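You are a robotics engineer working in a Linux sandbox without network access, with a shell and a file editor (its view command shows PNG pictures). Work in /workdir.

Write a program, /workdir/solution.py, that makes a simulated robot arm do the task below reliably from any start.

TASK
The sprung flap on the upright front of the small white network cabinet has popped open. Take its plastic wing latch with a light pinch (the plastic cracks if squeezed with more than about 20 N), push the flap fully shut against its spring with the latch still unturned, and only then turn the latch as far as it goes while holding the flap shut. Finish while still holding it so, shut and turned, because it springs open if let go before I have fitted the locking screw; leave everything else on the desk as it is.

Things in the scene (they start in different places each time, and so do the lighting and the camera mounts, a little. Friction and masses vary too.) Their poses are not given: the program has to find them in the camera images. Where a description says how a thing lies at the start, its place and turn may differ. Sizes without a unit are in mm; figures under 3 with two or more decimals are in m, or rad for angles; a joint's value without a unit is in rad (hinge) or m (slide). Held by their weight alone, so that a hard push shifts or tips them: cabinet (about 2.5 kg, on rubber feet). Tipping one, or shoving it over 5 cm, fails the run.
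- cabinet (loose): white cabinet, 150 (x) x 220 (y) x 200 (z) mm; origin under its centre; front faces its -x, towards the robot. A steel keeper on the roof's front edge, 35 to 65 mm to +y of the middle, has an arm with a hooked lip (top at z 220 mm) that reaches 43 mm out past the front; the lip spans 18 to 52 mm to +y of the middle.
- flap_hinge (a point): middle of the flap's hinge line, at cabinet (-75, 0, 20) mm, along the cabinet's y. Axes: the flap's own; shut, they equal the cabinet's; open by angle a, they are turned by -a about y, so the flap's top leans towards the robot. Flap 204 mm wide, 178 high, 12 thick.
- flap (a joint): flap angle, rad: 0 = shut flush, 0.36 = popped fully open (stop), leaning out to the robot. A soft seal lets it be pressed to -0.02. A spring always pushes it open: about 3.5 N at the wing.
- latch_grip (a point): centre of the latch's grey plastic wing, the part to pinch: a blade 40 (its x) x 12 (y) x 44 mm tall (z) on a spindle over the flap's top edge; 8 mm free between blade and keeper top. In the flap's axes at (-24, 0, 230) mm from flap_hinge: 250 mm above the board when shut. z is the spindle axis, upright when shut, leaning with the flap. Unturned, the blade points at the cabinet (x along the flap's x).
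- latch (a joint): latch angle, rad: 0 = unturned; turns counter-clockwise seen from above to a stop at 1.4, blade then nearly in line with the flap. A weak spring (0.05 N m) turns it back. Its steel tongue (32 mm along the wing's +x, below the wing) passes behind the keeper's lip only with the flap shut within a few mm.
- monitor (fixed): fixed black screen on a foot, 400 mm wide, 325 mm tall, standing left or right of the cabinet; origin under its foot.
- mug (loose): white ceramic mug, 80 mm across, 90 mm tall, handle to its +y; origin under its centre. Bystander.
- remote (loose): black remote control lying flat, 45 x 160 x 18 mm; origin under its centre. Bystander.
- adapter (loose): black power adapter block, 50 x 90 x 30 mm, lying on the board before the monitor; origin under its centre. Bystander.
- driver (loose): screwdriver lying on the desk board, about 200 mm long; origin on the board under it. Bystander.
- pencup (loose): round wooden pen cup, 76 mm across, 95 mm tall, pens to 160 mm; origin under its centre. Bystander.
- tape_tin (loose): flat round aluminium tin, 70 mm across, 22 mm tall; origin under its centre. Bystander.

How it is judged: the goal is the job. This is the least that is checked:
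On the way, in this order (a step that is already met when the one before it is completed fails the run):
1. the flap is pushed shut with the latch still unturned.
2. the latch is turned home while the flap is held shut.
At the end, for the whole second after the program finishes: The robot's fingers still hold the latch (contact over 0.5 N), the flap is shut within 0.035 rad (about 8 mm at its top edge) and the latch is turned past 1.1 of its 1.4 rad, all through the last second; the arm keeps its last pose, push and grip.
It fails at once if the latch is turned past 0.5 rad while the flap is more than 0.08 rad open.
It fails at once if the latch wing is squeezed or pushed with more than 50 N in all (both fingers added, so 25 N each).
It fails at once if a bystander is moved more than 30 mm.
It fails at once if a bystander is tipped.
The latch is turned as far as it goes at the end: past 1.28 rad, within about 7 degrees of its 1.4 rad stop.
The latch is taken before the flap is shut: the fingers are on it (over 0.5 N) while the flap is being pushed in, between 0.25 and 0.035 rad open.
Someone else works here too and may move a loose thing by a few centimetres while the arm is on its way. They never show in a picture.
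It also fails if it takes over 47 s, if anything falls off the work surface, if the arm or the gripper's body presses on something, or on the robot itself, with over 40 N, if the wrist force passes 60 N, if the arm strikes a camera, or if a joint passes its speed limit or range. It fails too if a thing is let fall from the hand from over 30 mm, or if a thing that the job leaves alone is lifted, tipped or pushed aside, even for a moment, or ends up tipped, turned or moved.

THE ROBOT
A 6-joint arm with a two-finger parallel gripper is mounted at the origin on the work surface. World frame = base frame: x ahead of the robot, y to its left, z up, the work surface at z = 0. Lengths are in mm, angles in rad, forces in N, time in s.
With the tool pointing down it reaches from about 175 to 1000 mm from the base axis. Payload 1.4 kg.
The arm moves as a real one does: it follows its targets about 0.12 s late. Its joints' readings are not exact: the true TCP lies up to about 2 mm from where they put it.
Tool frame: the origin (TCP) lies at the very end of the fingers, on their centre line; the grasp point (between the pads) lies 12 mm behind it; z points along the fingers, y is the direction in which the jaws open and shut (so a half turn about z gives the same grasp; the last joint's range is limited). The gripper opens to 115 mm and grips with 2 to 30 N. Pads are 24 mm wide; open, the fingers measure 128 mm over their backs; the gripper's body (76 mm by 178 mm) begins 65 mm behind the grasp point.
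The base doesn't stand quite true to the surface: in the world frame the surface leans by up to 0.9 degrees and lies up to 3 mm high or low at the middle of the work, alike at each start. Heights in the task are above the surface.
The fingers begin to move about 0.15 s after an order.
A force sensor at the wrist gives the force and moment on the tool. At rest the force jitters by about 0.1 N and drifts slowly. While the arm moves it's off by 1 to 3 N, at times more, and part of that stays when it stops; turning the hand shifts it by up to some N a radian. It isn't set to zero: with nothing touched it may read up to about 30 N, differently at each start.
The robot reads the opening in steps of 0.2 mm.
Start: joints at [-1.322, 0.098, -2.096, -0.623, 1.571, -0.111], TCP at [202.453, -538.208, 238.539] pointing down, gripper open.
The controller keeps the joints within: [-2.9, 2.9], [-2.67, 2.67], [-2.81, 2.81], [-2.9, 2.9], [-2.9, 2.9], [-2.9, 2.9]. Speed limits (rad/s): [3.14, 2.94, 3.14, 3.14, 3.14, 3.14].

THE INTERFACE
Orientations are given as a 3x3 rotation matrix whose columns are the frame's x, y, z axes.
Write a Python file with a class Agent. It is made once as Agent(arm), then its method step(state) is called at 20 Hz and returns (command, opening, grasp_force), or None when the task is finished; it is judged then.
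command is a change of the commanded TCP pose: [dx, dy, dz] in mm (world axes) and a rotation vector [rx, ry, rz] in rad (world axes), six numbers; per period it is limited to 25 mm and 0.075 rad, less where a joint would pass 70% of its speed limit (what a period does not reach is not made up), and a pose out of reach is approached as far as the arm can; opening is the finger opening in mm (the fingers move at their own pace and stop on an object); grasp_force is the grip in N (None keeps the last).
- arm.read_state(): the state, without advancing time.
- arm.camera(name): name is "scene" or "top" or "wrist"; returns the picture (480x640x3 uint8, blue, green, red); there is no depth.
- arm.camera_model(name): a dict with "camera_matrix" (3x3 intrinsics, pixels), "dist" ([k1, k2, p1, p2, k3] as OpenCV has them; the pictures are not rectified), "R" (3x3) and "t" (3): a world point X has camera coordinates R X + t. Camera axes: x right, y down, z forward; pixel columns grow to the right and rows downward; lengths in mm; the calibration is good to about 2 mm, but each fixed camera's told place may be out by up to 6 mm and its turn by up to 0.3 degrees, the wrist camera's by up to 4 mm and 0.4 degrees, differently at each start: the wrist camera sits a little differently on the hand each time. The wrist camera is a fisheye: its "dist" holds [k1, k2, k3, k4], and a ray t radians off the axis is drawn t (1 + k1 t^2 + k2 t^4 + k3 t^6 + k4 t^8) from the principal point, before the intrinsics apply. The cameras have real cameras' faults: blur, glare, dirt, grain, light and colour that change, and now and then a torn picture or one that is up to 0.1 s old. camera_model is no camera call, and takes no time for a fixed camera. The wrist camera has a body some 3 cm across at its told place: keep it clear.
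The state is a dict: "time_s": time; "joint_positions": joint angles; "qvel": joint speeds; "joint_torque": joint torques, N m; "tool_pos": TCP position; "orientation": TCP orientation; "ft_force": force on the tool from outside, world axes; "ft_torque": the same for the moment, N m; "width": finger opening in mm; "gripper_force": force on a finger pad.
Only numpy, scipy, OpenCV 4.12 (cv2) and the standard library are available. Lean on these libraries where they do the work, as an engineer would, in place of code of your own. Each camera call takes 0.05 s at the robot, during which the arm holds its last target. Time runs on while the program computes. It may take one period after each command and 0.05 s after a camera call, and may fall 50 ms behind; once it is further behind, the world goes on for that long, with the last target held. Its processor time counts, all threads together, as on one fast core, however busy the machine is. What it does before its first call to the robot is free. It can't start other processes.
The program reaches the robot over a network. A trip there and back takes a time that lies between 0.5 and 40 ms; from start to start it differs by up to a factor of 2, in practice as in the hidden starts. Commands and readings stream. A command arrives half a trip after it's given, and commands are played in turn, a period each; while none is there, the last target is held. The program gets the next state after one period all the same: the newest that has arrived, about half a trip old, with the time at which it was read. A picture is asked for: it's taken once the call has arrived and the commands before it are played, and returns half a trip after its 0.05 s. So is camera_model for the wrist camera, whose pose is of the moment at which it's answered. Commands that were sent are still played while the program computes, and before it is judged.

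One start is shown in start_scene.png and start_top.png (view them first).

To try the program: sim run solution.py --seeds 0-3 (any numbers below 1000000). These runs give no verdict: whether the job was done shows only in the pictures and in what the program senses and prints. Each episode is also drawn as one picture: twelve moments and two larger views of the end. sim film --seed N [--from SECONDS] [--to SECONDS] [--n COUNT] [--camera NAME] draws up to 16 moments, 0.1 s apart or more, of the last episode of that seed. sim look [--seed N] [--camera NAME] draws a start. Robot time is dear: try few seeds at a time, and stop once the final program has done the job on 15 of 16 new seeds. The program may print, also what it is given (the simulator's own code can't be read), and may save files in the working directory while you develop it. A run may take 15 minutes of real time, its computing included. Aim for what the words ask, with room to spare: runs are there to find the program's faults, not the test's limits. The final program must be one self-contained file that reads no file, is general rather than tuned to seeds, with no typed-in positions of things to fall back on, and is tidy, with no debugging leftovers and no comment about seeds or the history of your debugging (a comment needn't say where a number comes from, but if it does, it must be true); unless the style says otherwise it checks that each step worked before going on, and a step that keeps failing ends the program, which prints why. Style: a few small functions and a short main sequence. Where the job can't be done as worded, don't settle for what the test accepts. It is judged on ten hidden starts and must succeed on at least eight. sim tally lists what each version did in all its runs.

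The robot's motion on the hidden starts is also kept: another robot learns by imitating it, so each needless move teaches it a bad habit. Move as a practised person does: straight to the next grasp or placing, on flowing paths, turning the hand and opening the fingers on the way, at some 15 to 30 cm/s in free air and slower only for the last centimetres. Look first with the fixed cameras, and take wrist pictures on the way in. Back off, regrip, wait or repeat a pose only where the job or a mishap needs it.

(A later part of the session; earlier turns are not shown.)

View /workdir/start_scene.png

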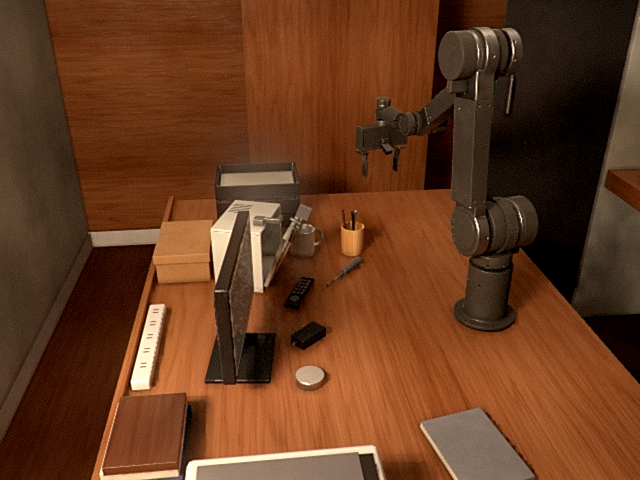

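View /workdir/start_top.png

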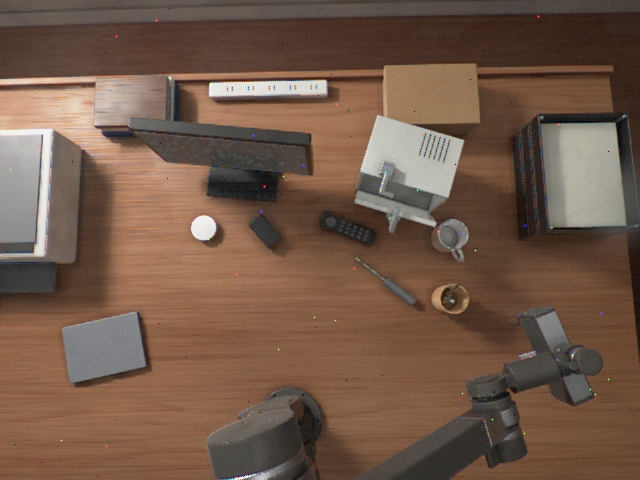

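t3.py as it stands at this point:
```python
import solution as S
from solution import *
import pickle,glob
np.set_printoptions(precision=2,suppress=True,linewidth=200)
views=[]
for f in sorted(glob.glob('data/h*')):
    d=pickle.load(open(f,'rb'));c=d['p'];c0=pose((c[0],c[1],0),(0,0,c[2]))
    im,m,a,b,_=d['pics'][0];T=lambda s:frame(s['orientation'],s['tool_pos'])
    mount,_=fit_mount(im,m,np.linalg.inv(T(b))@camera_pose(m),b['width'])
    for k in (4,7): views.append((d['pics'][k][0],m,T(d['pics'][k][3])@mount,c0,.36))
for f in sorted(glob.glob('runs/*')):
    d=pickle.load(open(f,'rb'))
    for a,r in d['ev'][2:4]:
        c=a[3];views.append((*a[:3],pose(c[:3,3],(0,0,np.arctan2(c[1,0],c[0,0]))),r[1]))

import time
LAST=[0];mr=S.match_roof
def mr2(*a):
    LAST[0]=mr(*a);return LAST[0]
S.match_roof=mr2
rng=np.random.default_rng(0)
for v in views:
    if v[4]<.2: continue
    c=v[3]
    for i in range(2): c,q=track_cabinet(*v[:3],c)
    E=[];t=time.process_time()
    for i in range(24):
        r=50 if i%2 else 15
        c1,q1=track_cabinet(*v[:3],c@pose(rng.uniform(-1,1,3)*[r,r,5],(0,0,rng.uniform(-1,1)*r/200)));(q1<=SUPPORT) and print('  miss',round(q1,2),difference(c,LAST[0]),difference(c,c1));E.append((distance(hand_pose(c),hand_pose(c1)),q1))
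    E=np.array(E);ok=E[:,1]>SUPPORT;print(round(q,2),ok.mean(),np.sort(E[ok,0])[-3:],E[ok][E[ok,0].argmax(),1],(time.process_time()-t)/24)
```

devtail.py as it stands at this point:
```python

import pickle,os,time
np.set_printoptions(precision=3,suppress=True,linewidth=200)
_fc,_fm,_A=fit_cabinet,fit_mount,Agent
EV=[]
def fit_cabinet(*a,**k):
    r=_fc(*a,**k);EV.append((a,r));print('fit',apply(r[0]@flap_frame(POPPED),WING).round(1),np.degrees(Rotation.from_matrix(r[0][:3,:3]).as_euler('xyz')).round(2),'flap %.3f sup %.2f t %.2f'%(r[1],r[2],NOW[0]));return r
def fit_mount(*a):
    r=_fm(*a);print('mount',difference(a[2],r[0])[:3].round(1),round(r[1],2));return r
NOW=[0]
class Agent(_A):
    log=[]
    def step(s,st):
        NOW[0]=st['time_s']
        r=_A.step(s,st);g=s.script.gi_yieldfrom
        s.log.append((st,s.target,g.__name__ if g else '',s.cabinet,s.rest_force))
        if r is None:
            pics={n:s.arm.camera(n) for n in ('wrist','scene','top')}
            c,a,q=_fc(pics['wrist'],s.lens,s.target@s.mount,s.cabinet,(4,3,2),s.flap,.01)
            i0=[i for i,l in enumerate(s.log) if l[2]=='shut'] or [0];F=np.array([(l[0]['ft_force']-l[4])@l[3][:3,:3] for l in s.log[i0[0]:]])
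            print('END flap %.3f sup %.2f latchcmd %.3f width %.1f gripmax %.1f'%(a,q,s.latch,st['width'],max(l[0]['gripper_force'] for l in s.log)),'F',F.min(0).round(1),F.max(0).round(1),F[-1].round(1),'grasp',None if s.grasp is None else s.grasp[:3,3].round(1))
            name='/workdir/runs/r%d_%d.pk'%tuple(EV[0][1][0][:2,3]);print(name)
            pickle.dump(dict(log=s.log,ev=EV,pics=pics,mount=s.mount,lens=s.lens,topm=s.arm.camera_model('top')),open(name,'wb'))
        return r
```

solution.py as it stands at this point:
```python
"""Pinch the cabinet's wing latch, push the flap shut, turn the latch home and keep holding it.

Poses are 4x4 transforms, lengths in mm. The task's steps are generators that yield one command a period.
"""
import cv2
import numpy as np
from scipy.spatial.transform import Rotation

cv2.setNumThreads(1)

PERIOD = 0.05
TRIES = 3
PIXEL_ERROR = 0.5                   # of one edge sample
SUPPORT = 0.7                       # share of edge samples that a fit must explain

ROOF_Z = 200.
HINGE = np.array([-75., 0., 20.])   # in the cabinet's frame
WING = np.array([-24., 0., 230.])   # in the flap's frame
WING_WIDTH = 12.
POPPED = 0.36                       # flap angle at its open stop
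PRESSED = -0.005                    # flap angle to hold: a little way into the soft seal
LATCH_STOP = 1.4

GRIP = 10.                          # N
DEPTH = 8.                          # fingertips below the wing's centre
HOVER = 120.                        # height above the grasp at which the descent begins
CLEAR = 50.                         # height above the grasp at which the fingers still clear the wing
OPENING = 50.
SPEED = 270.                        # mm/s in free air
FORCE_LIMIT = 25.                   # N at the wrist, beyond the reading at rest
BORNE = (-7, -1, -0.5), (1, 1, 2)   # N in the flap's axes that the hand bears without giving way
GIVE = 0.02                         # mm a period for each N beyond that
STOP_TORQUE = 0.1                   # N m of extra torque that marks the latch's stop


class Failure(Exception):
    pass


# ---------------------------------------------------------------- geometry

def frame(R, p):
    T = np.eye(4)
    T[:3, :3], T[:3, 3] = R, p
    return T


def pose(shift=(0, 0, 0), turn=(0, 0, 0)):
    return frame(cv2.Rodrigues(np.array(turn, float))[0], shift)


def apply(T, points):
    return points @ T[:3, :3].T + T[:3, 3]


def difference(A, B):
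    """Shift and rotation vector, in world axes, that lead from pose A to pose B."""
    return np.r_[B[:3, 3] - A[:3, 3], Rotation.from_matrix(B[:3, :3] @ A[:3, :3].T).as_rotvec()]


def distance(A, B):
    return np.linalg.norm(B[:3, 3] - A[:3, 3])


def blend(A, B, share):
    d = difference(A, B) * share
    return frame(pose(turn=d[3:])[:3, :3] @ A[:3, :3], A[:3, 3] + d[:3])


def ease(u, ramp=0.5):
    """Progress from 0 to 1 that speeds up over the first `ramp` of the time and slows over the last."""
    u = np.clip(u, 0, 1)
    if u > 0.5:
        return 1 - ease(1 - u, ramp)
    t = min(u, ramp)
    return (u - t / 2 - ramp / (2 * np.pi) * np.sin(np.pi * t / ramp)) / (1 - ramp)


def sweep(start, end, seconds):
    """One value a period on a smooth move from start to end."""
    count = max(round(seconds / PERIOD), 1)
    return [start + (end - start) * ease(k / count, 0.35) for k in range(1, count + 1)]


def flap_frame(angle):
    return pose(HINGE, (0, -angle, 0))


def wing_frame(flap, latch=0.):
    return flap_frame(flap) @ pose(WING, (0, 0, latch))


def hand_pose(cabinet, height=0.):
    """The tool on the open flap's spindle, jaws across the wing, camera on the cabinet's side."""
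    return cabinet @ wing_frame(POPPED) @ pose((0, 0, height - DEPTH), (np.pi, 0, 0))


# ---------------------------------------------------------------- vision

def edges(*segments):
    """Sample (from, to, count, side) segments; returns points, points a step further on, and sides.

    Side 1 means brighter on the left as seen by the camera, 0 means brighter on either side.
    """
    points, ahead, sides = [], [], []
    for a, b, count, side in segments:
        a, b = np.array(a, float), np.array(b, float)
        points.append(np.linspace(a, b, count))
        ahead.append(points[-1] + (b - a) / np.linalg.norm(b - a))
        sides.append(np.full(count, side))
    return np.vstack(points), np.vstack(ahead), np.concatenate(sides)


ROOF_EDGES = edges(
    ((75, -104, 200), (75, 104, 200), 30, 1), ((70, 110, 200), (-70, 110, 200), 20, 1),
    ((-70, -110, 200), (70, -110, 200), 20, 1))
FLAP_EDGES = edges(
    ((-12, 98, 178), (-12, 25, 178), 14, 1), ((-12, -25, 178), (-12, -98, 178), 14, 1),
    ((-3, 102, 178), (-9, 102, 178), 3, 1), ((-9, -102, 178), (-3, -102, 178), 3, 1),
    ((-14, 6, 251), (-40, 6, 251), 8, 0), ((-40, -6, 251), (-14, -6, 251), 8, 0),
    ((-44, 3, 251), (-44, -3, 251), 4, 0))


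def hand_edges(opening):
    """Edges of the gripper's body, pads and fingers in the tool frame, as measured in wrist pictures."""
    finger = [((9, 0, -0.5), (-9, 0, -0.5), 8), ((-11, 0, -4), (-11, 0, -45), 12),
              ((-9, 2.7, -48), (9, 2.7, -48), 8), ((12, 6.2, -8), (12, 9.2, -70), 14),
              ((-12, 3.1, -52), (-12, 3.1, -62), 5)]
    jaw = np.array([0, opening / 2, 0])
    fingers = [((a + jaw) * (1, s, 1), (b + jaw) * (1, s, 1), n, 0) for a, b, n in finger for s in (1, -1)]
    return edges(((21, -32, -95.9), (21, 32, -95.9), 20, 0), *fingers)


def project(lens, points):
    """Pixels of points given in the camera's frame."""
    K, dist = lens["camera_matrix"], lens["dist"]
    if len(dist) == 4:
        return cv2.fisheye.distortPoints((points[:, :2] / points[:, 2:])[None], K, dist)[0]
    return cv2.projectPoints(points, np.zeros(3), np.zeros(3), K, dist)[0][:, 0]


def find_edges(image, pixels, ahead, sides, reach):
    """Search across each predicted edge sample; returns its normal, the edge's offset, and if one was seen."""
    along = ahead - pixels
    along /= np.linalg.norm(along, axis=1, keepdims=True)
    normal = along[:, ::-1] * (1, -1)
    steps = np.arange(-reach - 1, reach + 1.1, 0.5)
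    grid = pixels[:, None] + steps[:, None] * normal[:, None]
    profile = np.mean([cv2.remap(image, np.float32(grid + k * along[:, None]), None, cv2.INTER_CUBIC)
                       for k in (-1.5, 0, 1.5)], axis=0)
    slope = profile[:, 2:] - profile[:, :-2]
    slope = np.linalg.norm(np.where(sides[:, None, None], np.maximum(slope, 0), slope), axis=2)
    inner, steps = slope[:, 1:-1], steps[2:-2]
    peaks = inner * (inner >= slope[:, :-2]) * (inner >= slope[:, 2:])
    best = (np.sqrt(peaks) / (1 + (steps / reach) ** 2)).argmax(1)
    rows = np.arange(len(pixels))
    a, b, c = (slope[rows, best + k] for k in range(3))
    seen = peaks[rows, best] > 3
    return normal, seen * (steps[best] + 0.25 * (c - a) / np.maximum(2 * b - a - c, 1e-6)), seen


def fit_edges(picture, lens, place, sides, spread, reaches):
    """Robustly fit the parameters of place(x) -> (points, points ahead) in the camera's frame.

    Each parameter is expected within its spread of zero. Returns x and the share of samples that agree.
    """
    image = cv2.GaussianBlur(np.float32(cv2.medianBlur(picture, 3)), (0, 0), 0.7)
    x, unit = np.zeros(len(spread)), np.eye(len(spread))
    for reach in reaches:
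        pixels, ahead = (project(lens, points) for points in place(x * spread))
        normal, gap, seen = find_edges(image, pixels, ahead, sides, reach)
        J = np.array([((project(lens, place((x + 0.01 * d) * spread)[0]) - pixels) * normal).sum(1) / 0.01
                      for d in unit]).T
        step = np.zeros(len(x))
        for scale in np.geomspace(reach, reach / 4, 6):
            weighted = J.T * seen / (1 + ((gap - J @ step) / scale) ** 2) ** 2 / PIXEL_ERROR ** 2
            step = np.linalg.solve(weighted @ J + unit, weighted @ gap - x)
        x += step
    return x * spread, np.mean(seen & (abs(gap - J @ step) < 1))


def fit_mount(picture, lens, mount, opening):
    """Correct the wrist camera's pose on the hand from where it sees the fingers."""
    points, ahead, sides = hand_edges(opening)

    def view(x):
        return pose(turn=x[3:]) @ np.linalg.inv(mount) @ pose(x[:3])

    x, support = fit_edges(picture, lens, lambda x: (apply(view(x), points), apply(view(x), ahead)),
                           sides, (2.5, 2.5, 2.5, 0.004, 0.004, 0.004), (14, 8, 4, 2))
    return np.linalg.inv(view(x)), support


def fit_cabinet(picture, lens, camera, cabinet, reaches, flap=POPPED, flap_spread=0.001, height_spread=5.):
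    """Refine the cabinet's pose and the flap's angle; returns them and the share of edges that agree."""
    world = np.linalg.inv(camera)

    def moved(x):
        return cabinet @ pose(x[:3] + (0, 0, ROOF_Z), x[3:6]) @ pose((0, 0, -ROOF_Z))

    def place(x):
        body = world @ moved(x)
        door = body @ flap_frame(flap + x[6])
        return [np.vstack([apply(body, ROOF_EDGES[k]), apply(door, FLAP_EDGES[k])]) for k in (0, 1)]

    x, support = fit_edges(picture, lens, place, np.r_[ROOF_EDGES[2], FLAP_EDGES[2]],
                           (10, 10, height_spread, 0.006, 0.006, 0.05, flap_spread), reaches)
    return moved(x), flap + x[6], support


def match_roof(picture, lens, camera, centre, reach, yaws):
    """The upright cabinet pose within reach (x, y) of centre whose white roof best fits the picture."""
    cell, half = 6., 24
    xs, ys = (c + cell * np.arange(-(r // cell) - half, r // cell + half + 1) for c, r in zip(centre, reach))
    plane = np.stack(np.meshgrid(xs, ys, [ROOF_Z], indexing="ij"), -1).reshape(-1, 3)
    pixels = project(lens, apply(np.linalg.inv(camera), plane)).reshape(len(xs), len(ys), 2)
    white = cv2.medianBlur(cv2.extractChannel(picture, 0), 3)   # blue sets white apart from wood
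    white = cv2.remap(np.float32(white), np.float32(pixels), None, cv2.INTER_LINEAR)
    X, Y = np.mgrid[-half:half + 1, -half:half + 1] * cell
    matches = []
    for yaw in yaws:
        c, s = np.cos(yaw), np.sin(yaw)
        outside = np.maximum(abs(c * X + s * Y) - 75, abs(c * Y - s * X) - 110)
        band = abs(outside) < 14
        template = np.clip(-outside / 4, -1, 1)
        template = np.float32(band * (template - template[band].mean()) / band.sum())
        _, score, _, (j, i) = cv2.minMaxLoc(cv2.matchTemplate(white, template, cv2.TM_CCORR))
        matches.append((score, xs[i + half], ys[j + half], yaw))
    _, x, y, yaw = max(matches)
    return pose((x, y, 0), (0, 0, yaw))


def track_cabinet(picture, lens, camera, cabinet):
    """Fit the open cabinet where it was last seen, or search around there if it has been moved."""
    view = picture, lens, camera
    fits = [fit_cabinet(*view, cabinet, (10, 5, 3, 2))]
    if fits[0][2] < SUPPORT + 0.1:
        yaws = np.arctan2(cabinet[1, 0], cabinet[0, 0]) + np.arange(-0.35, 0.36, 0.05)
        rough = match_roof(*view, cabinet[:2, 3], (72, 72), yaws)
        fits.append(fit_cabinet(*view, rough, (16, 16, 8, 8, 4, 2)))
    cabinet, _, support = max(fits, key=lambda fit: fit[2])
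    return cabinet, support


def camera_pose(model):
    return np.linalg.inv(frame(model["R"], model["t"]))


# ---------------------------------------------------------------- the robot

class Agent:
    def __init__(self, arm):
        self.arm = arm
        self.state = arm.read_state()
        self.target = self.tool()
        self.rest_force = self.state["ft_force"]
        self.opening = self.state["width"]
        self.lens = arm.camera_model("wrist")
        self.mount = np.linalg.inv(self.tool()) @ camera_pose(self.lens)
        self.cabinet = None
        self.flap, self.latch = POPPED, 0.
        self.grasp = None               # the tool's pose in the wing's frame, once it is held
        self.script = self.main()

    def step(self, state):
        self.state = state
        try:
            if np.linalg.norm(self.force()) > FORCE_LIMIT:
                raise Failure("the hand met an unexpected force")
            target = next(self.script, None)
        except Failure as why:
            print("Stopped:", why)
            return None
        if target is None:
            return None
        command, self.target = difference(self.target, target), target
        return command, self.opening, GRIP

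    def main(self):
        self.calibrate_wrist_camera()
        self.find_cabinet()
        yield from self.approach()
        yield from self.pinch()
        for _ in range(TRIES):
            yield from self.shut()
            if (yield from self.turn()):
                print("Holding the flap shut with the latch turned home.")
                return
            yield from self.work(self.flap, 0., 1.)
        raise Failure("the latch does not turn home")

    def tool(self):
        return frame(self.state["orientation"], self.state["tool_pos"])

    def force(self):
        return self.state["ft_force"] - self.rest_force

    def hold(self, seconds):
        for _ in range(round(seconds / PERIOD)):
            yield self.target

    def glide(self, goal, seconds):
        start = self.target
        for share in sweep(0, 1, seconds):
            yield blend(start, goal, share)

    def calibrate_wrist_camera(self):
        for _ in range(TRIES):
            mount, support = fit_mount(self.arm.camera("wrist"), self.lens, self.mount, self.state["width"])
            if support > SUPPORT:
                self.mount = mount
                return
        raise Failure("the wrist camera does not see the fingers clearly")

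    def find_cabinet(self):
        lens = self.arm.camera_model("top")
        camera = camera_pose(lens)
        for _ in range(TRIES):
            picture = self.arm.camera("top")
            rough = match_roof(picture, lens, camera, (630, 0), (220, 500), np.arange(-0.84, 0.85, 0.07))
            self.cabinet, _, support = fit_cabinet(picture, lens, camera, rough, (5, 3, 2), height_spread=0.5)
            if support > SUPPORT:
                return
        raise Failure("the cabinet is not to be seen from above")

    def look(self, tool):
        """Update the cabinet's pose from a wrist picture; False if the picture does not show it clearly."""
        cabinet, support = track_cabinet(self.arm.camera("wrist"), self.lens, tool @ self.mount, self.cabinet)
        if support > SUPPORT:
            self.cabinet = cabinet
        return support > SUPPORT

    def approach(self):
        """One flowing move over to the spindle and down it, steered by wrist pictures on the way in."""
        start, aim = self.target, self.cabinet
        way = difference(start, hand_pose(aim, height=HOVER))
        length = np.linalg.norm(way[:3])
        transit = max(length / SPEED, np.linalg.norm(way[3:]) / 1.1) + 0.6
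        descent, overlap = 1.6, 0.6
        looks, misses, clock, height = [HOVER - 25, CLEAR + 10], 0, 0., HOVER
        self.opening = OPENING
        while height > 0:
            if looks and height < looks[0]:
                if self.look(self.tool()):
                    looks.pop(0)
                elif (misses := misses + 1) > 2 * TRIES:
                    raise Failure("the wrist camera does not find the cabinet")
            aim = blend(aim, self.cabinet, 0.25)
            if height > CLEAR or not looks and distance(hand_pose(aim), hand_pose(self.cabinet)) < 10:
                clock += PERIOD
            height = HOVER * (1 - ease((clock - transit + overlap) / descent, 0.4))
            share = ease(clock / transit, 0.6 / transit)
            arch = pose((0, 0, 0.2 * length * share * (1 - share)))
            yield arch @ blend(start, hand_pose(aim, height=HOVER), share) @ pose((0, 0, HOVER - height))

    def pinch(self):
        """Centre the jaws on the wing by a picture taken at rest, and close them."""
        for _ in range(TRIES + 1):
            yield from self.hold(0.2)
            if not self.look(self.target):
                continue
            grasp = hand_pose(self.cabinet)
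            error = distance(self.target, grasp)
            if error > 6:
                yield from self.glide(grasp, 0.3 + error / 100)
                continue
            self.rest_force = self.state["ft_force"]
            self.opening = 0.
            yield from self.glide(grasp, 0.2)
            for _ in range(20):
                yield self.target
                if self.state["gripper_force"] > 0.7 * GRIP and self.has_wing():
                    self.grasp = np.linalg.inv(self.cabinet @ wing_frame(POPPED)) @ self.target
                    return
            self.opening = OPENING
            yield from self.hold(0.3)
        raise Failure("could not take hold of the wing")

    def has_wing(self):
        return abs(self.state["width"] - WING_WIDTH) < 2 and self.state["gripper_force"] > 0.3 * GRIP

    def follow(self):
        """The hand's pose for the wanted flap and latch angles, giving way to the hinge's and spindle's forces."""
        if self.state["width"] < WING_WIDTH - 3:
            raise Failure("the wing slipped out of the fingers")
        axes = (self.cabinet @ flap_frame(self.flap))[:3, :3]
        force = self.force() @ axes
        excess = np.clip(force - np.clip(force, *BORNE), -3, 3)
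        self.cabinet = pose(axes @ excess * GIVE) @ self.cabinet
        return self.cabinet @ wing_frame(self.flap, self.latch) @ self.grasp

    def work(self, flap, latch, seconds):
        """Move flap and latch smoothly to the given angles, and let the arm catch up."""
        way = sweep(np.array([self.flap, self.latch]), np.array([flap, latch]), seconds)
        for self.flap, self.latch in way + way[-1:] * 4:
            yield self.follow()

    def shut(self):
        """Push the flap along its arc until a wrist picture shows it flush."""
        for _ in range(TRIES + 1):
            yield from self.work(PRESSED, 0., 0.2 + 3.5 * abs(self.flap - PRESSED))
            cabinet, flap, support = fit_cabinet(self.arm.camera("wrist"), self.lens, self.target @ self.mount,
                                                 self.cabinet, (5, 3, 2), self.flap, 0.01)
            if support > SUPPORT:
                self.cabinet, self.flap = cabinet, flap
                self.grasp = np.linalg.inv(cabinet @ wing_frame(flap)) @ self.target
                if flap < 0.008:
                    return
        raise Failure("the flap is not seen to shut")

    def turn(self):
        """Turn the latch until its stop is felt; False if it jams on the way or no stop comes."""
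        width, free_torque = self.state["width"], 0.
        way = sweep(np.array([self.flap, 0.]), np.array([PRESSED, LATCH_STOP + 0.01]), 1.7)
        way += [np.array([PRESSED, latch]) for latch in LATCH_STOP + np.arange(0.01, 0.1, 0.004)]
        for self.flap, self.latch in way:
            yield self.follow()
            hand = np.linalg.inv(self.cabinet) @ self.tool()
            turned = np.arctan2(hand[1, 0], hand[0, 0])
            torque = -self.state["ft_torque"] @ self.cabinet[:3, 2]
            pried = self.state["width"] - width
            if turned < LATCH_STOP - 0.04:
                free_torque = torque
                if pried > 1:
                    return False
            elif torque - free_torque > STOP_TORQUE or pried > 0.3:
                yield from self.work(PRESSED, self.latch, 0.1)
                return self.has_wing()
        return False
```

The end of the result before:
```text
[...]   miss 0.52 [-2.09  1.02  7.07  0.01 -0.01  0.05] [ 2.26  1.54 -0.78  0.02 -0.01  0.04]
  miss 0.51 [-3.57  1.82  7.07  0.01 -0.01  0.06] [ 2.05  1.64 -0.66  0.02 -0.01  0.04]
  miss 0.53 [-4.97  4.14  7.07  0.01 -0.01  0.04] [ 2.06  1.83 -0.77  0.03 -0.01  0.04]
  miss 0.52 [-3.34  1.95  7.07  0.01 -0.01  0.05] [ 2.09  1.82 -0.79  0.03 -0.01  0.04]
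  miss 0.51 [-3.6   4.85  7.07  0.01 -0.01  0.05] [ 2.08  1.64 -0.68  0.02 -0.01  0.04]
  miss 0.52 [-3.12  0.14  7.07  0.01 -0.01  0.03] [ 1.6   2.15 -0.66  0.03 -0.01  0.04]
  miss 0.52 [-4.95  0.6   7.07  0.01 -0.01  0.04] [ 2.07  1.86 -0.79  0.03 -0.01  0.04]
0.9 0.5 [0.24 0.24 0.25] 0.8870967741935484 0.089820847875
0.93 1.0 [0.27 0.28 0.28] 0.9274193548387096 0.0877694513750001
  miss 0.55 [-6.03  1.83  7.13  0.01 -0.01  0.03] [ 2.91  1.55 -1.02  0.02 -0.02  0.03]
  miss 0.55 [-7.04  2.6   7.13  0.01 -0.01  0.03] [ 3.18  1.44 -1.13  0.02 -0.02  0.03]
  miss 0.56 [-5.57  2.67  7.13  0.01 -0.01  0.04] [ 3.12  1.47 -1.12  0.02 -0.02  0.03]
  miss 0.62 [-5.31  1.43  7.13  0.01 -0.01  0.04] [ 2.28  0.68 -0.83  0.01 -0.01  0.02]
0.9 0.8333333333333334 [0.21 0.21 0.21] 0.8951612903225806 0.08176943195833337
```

```bash
cd /workdir; python3 - <<'E'
s=open('solution.py').read()
s=s.replace("def fit_cabinet(picture, lens, camera, cabinet, reaches, flap=POPPED, flap_spread=0.001, height_spread=5.):","def fit_cabinet(picture, lens, camera, cabinet, spread, reaches, flap=POPPED):")
s=s.replace('''np.r_[ROOF_EDGES[2], FLAP_EDGES[2]],
                           (10, 10, height_spread, 0.006, 0.006, 0.05, flap_spread), reaches)''','''np.r_[ROOF_EDGES[2], FLAP_EDGES[2]], spread, reaches)''')
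s=s.replace('''def hand_edges(''','''# How far a fit may expect the cabinet to lie from its guess: x, y, z, roll, pitch, yaw and the flap's angle.
SLIDING = (10, 10, 0.5, 0.0005, 0.0005, 0.05, 0.0005)
STANDING = (10, 10, 5, 0.005, 0.005, 0.05, 0.001)
SWINGING = (5, 5, 3, 0.003, 0.003, 0.01, 0.01)


def hand_edges(''').replace("4, 0))\n\n\n# How","4, 0))\n\n# How")
s=s.replace("camera, rough, (5, 3, 2), height_spread=0.5)","camera, rough, SLIDING, (5, 3, 2))")
s=s.replace("self.cabinet, (5, 3, 2), self.flap, 0.01)","self.cabinet, SWINGING, (5, 3, 2), self.flap)")
s=s.replace("fit_cabinet(*view, cabinet, (10, 5, 3, 2))","fit_cabinet(*view, cabinet, STANDING, (10, 5, 3, 2))")
s=s.replace('''        fits.append(fit_cabinet(*view, rough, (16, 16, 8, 8, 4, 2)))
''','''        rough[2, 3] = cabinet[2, 3]
        rough = fit_cabinet(*view, rough, SLIDING, (16, 16, 10))[0]
        fits.append(fit_cabinet(*view, rough, STANDING, (8, 5, 3, 2)))
''').replace("np.arange(-0.35, 0.36, 0.05)","np.arange(-0.35, 0.36, 0.07)")
open('solution.py','w').write(s)
s=open('devtail.py').read()
s=s.replace("s.cabinet,(4,3,2),s.flap,.01)","s.cabinet,SWINGING,(4,3,2),s.flap)")
open('devtail.py','w').write(s)
E
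OPENBLAS_NUM_THREADS=1 python3 t3.py
```

```text
0.98 1.0 [0.72 0.73 1.27] 0.9354838709677419 0.057500522666666665
0.99 1.0 [0.54 0.54 0.54] 0.9919354838709677 0.06532709583333333
0.95 1.0 [1.34 1.35 1.35] 0.9435483870967742 0.06266274366666665
0.97 1.0 [0.98 0.98 0.99] 0.967741935483871 0.06999676445833332
0.9 1.0 [0.44 0.44 0.45] 0.8951612903225806 0.07203754279166667
0.82 1.0 [0.35 0.35 0.36] 0.8145161290322581 0.07633694295833338
0.96 1.0 [0.39 0.41 0.42] 0.9596774193548387 0.04290568500000003
0.93 1.0 [0.2 0.2 0.2] 0.9274193548387096 0.06809164245833332
0.99 1.0 [0.67 0.68 0.69] 0.9919354838709677 0.05704612695833333
  miss 0.4 [-3.93  1.78  0.31  0.01 -0.02  0.09] [-0.79 -1.89  0.4  -0.03  0.01 -0.04]
  miss 0.6 [ 0.91 -1.05  3.95  0.01 -0.02  0.03] [-0.18  3.44  1.36  0.03 -0.02  0.04]
1.0 0.9166666666666666 [1.4  1.41 1.42] 0.7741935483870968 0.0835248848750001
1.0 1.0 [1.13 1.13 1.14] 1.0 0.07676420650000004
0.96 1.0 [0.81 0.82 0.82] 0.967741935483871 0.08366602000000005
0.83 1.0 [0.64 0.64 0.65] 0.8306451612903226 0.07519448749999998
  miss 0.54 [-6.07  0.05 -1.48  0.01 -0.01  0.04] [ 2.76  1.22 -1.07  0.02 -0.01  0.04]
  miss 0.52 [-1.15  3.1   3.37  0.01 -0.01  0.07] [ 2.79  1.24 -1.07  0.02 -0.01  0.04]
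  miss 0.52 [-3.26  0.46 -0.02  0.01 -0.01  0.07] [ 2.89  0.92 -1.04  0.02 -0.01  0.04]
  miss 0.53 [-2.17  1.38  1.26  0.01 -0.01  0.08] [ 2.78  1.21 -1.07  0.02 -0.01  0.04]
  miss 0.52 [-1.91  3.55  0.63  0.01 -0.01  0.07] [ 2.76  1.21 -1.07  0.02 -0.01  0.04]
  miss 0.52 [-4.97  4.14 -0.81  0.01 -0.01  0.05] [ 2.86  1.23 -1.08  0.02 -0.01  0.04]
  miss 0.52 [-3.32  0.13  0.67  0.01 -0.01  0.04] [ 2.82  1.04 -1.08  0.02 -0.01  0.04]
  miss 0.54 [-3.12  0.14 -2.58  0.01 -0.01  0.07] [ 2.77  1.19 -1.08  0.02 -0.01  0.04]
  miss 0.53 [-4.45  1.24 -1.29  0.01 -0.01  0.05] [ 2.77  1.28 -1.07  0.02 -0.01  0.04]
0.9 0.625 [0.35 0.36 0.36] 0.8870967741935484 0.08453975108333338
0.93 1.0 [0.3  0.31 0.31] 0.9274193548387096 0.08092565712500004
  miss 0.4 [-6.92  5.08  5.79  0.01 -0.01  0.03] [-30.53 -25.28  13.27  -0.    -0.    -0.  ]
  miss 0.57 [-4.39  1.49 -2.55  0.01 -0.01  0.04] [ 3.65  0.8  -1.62  0.02 -0.02  0.03]
0.9 0.9166666666666666 [0.23 0.23 0.24] 0.8951612903225806 0.07658935758333325
```

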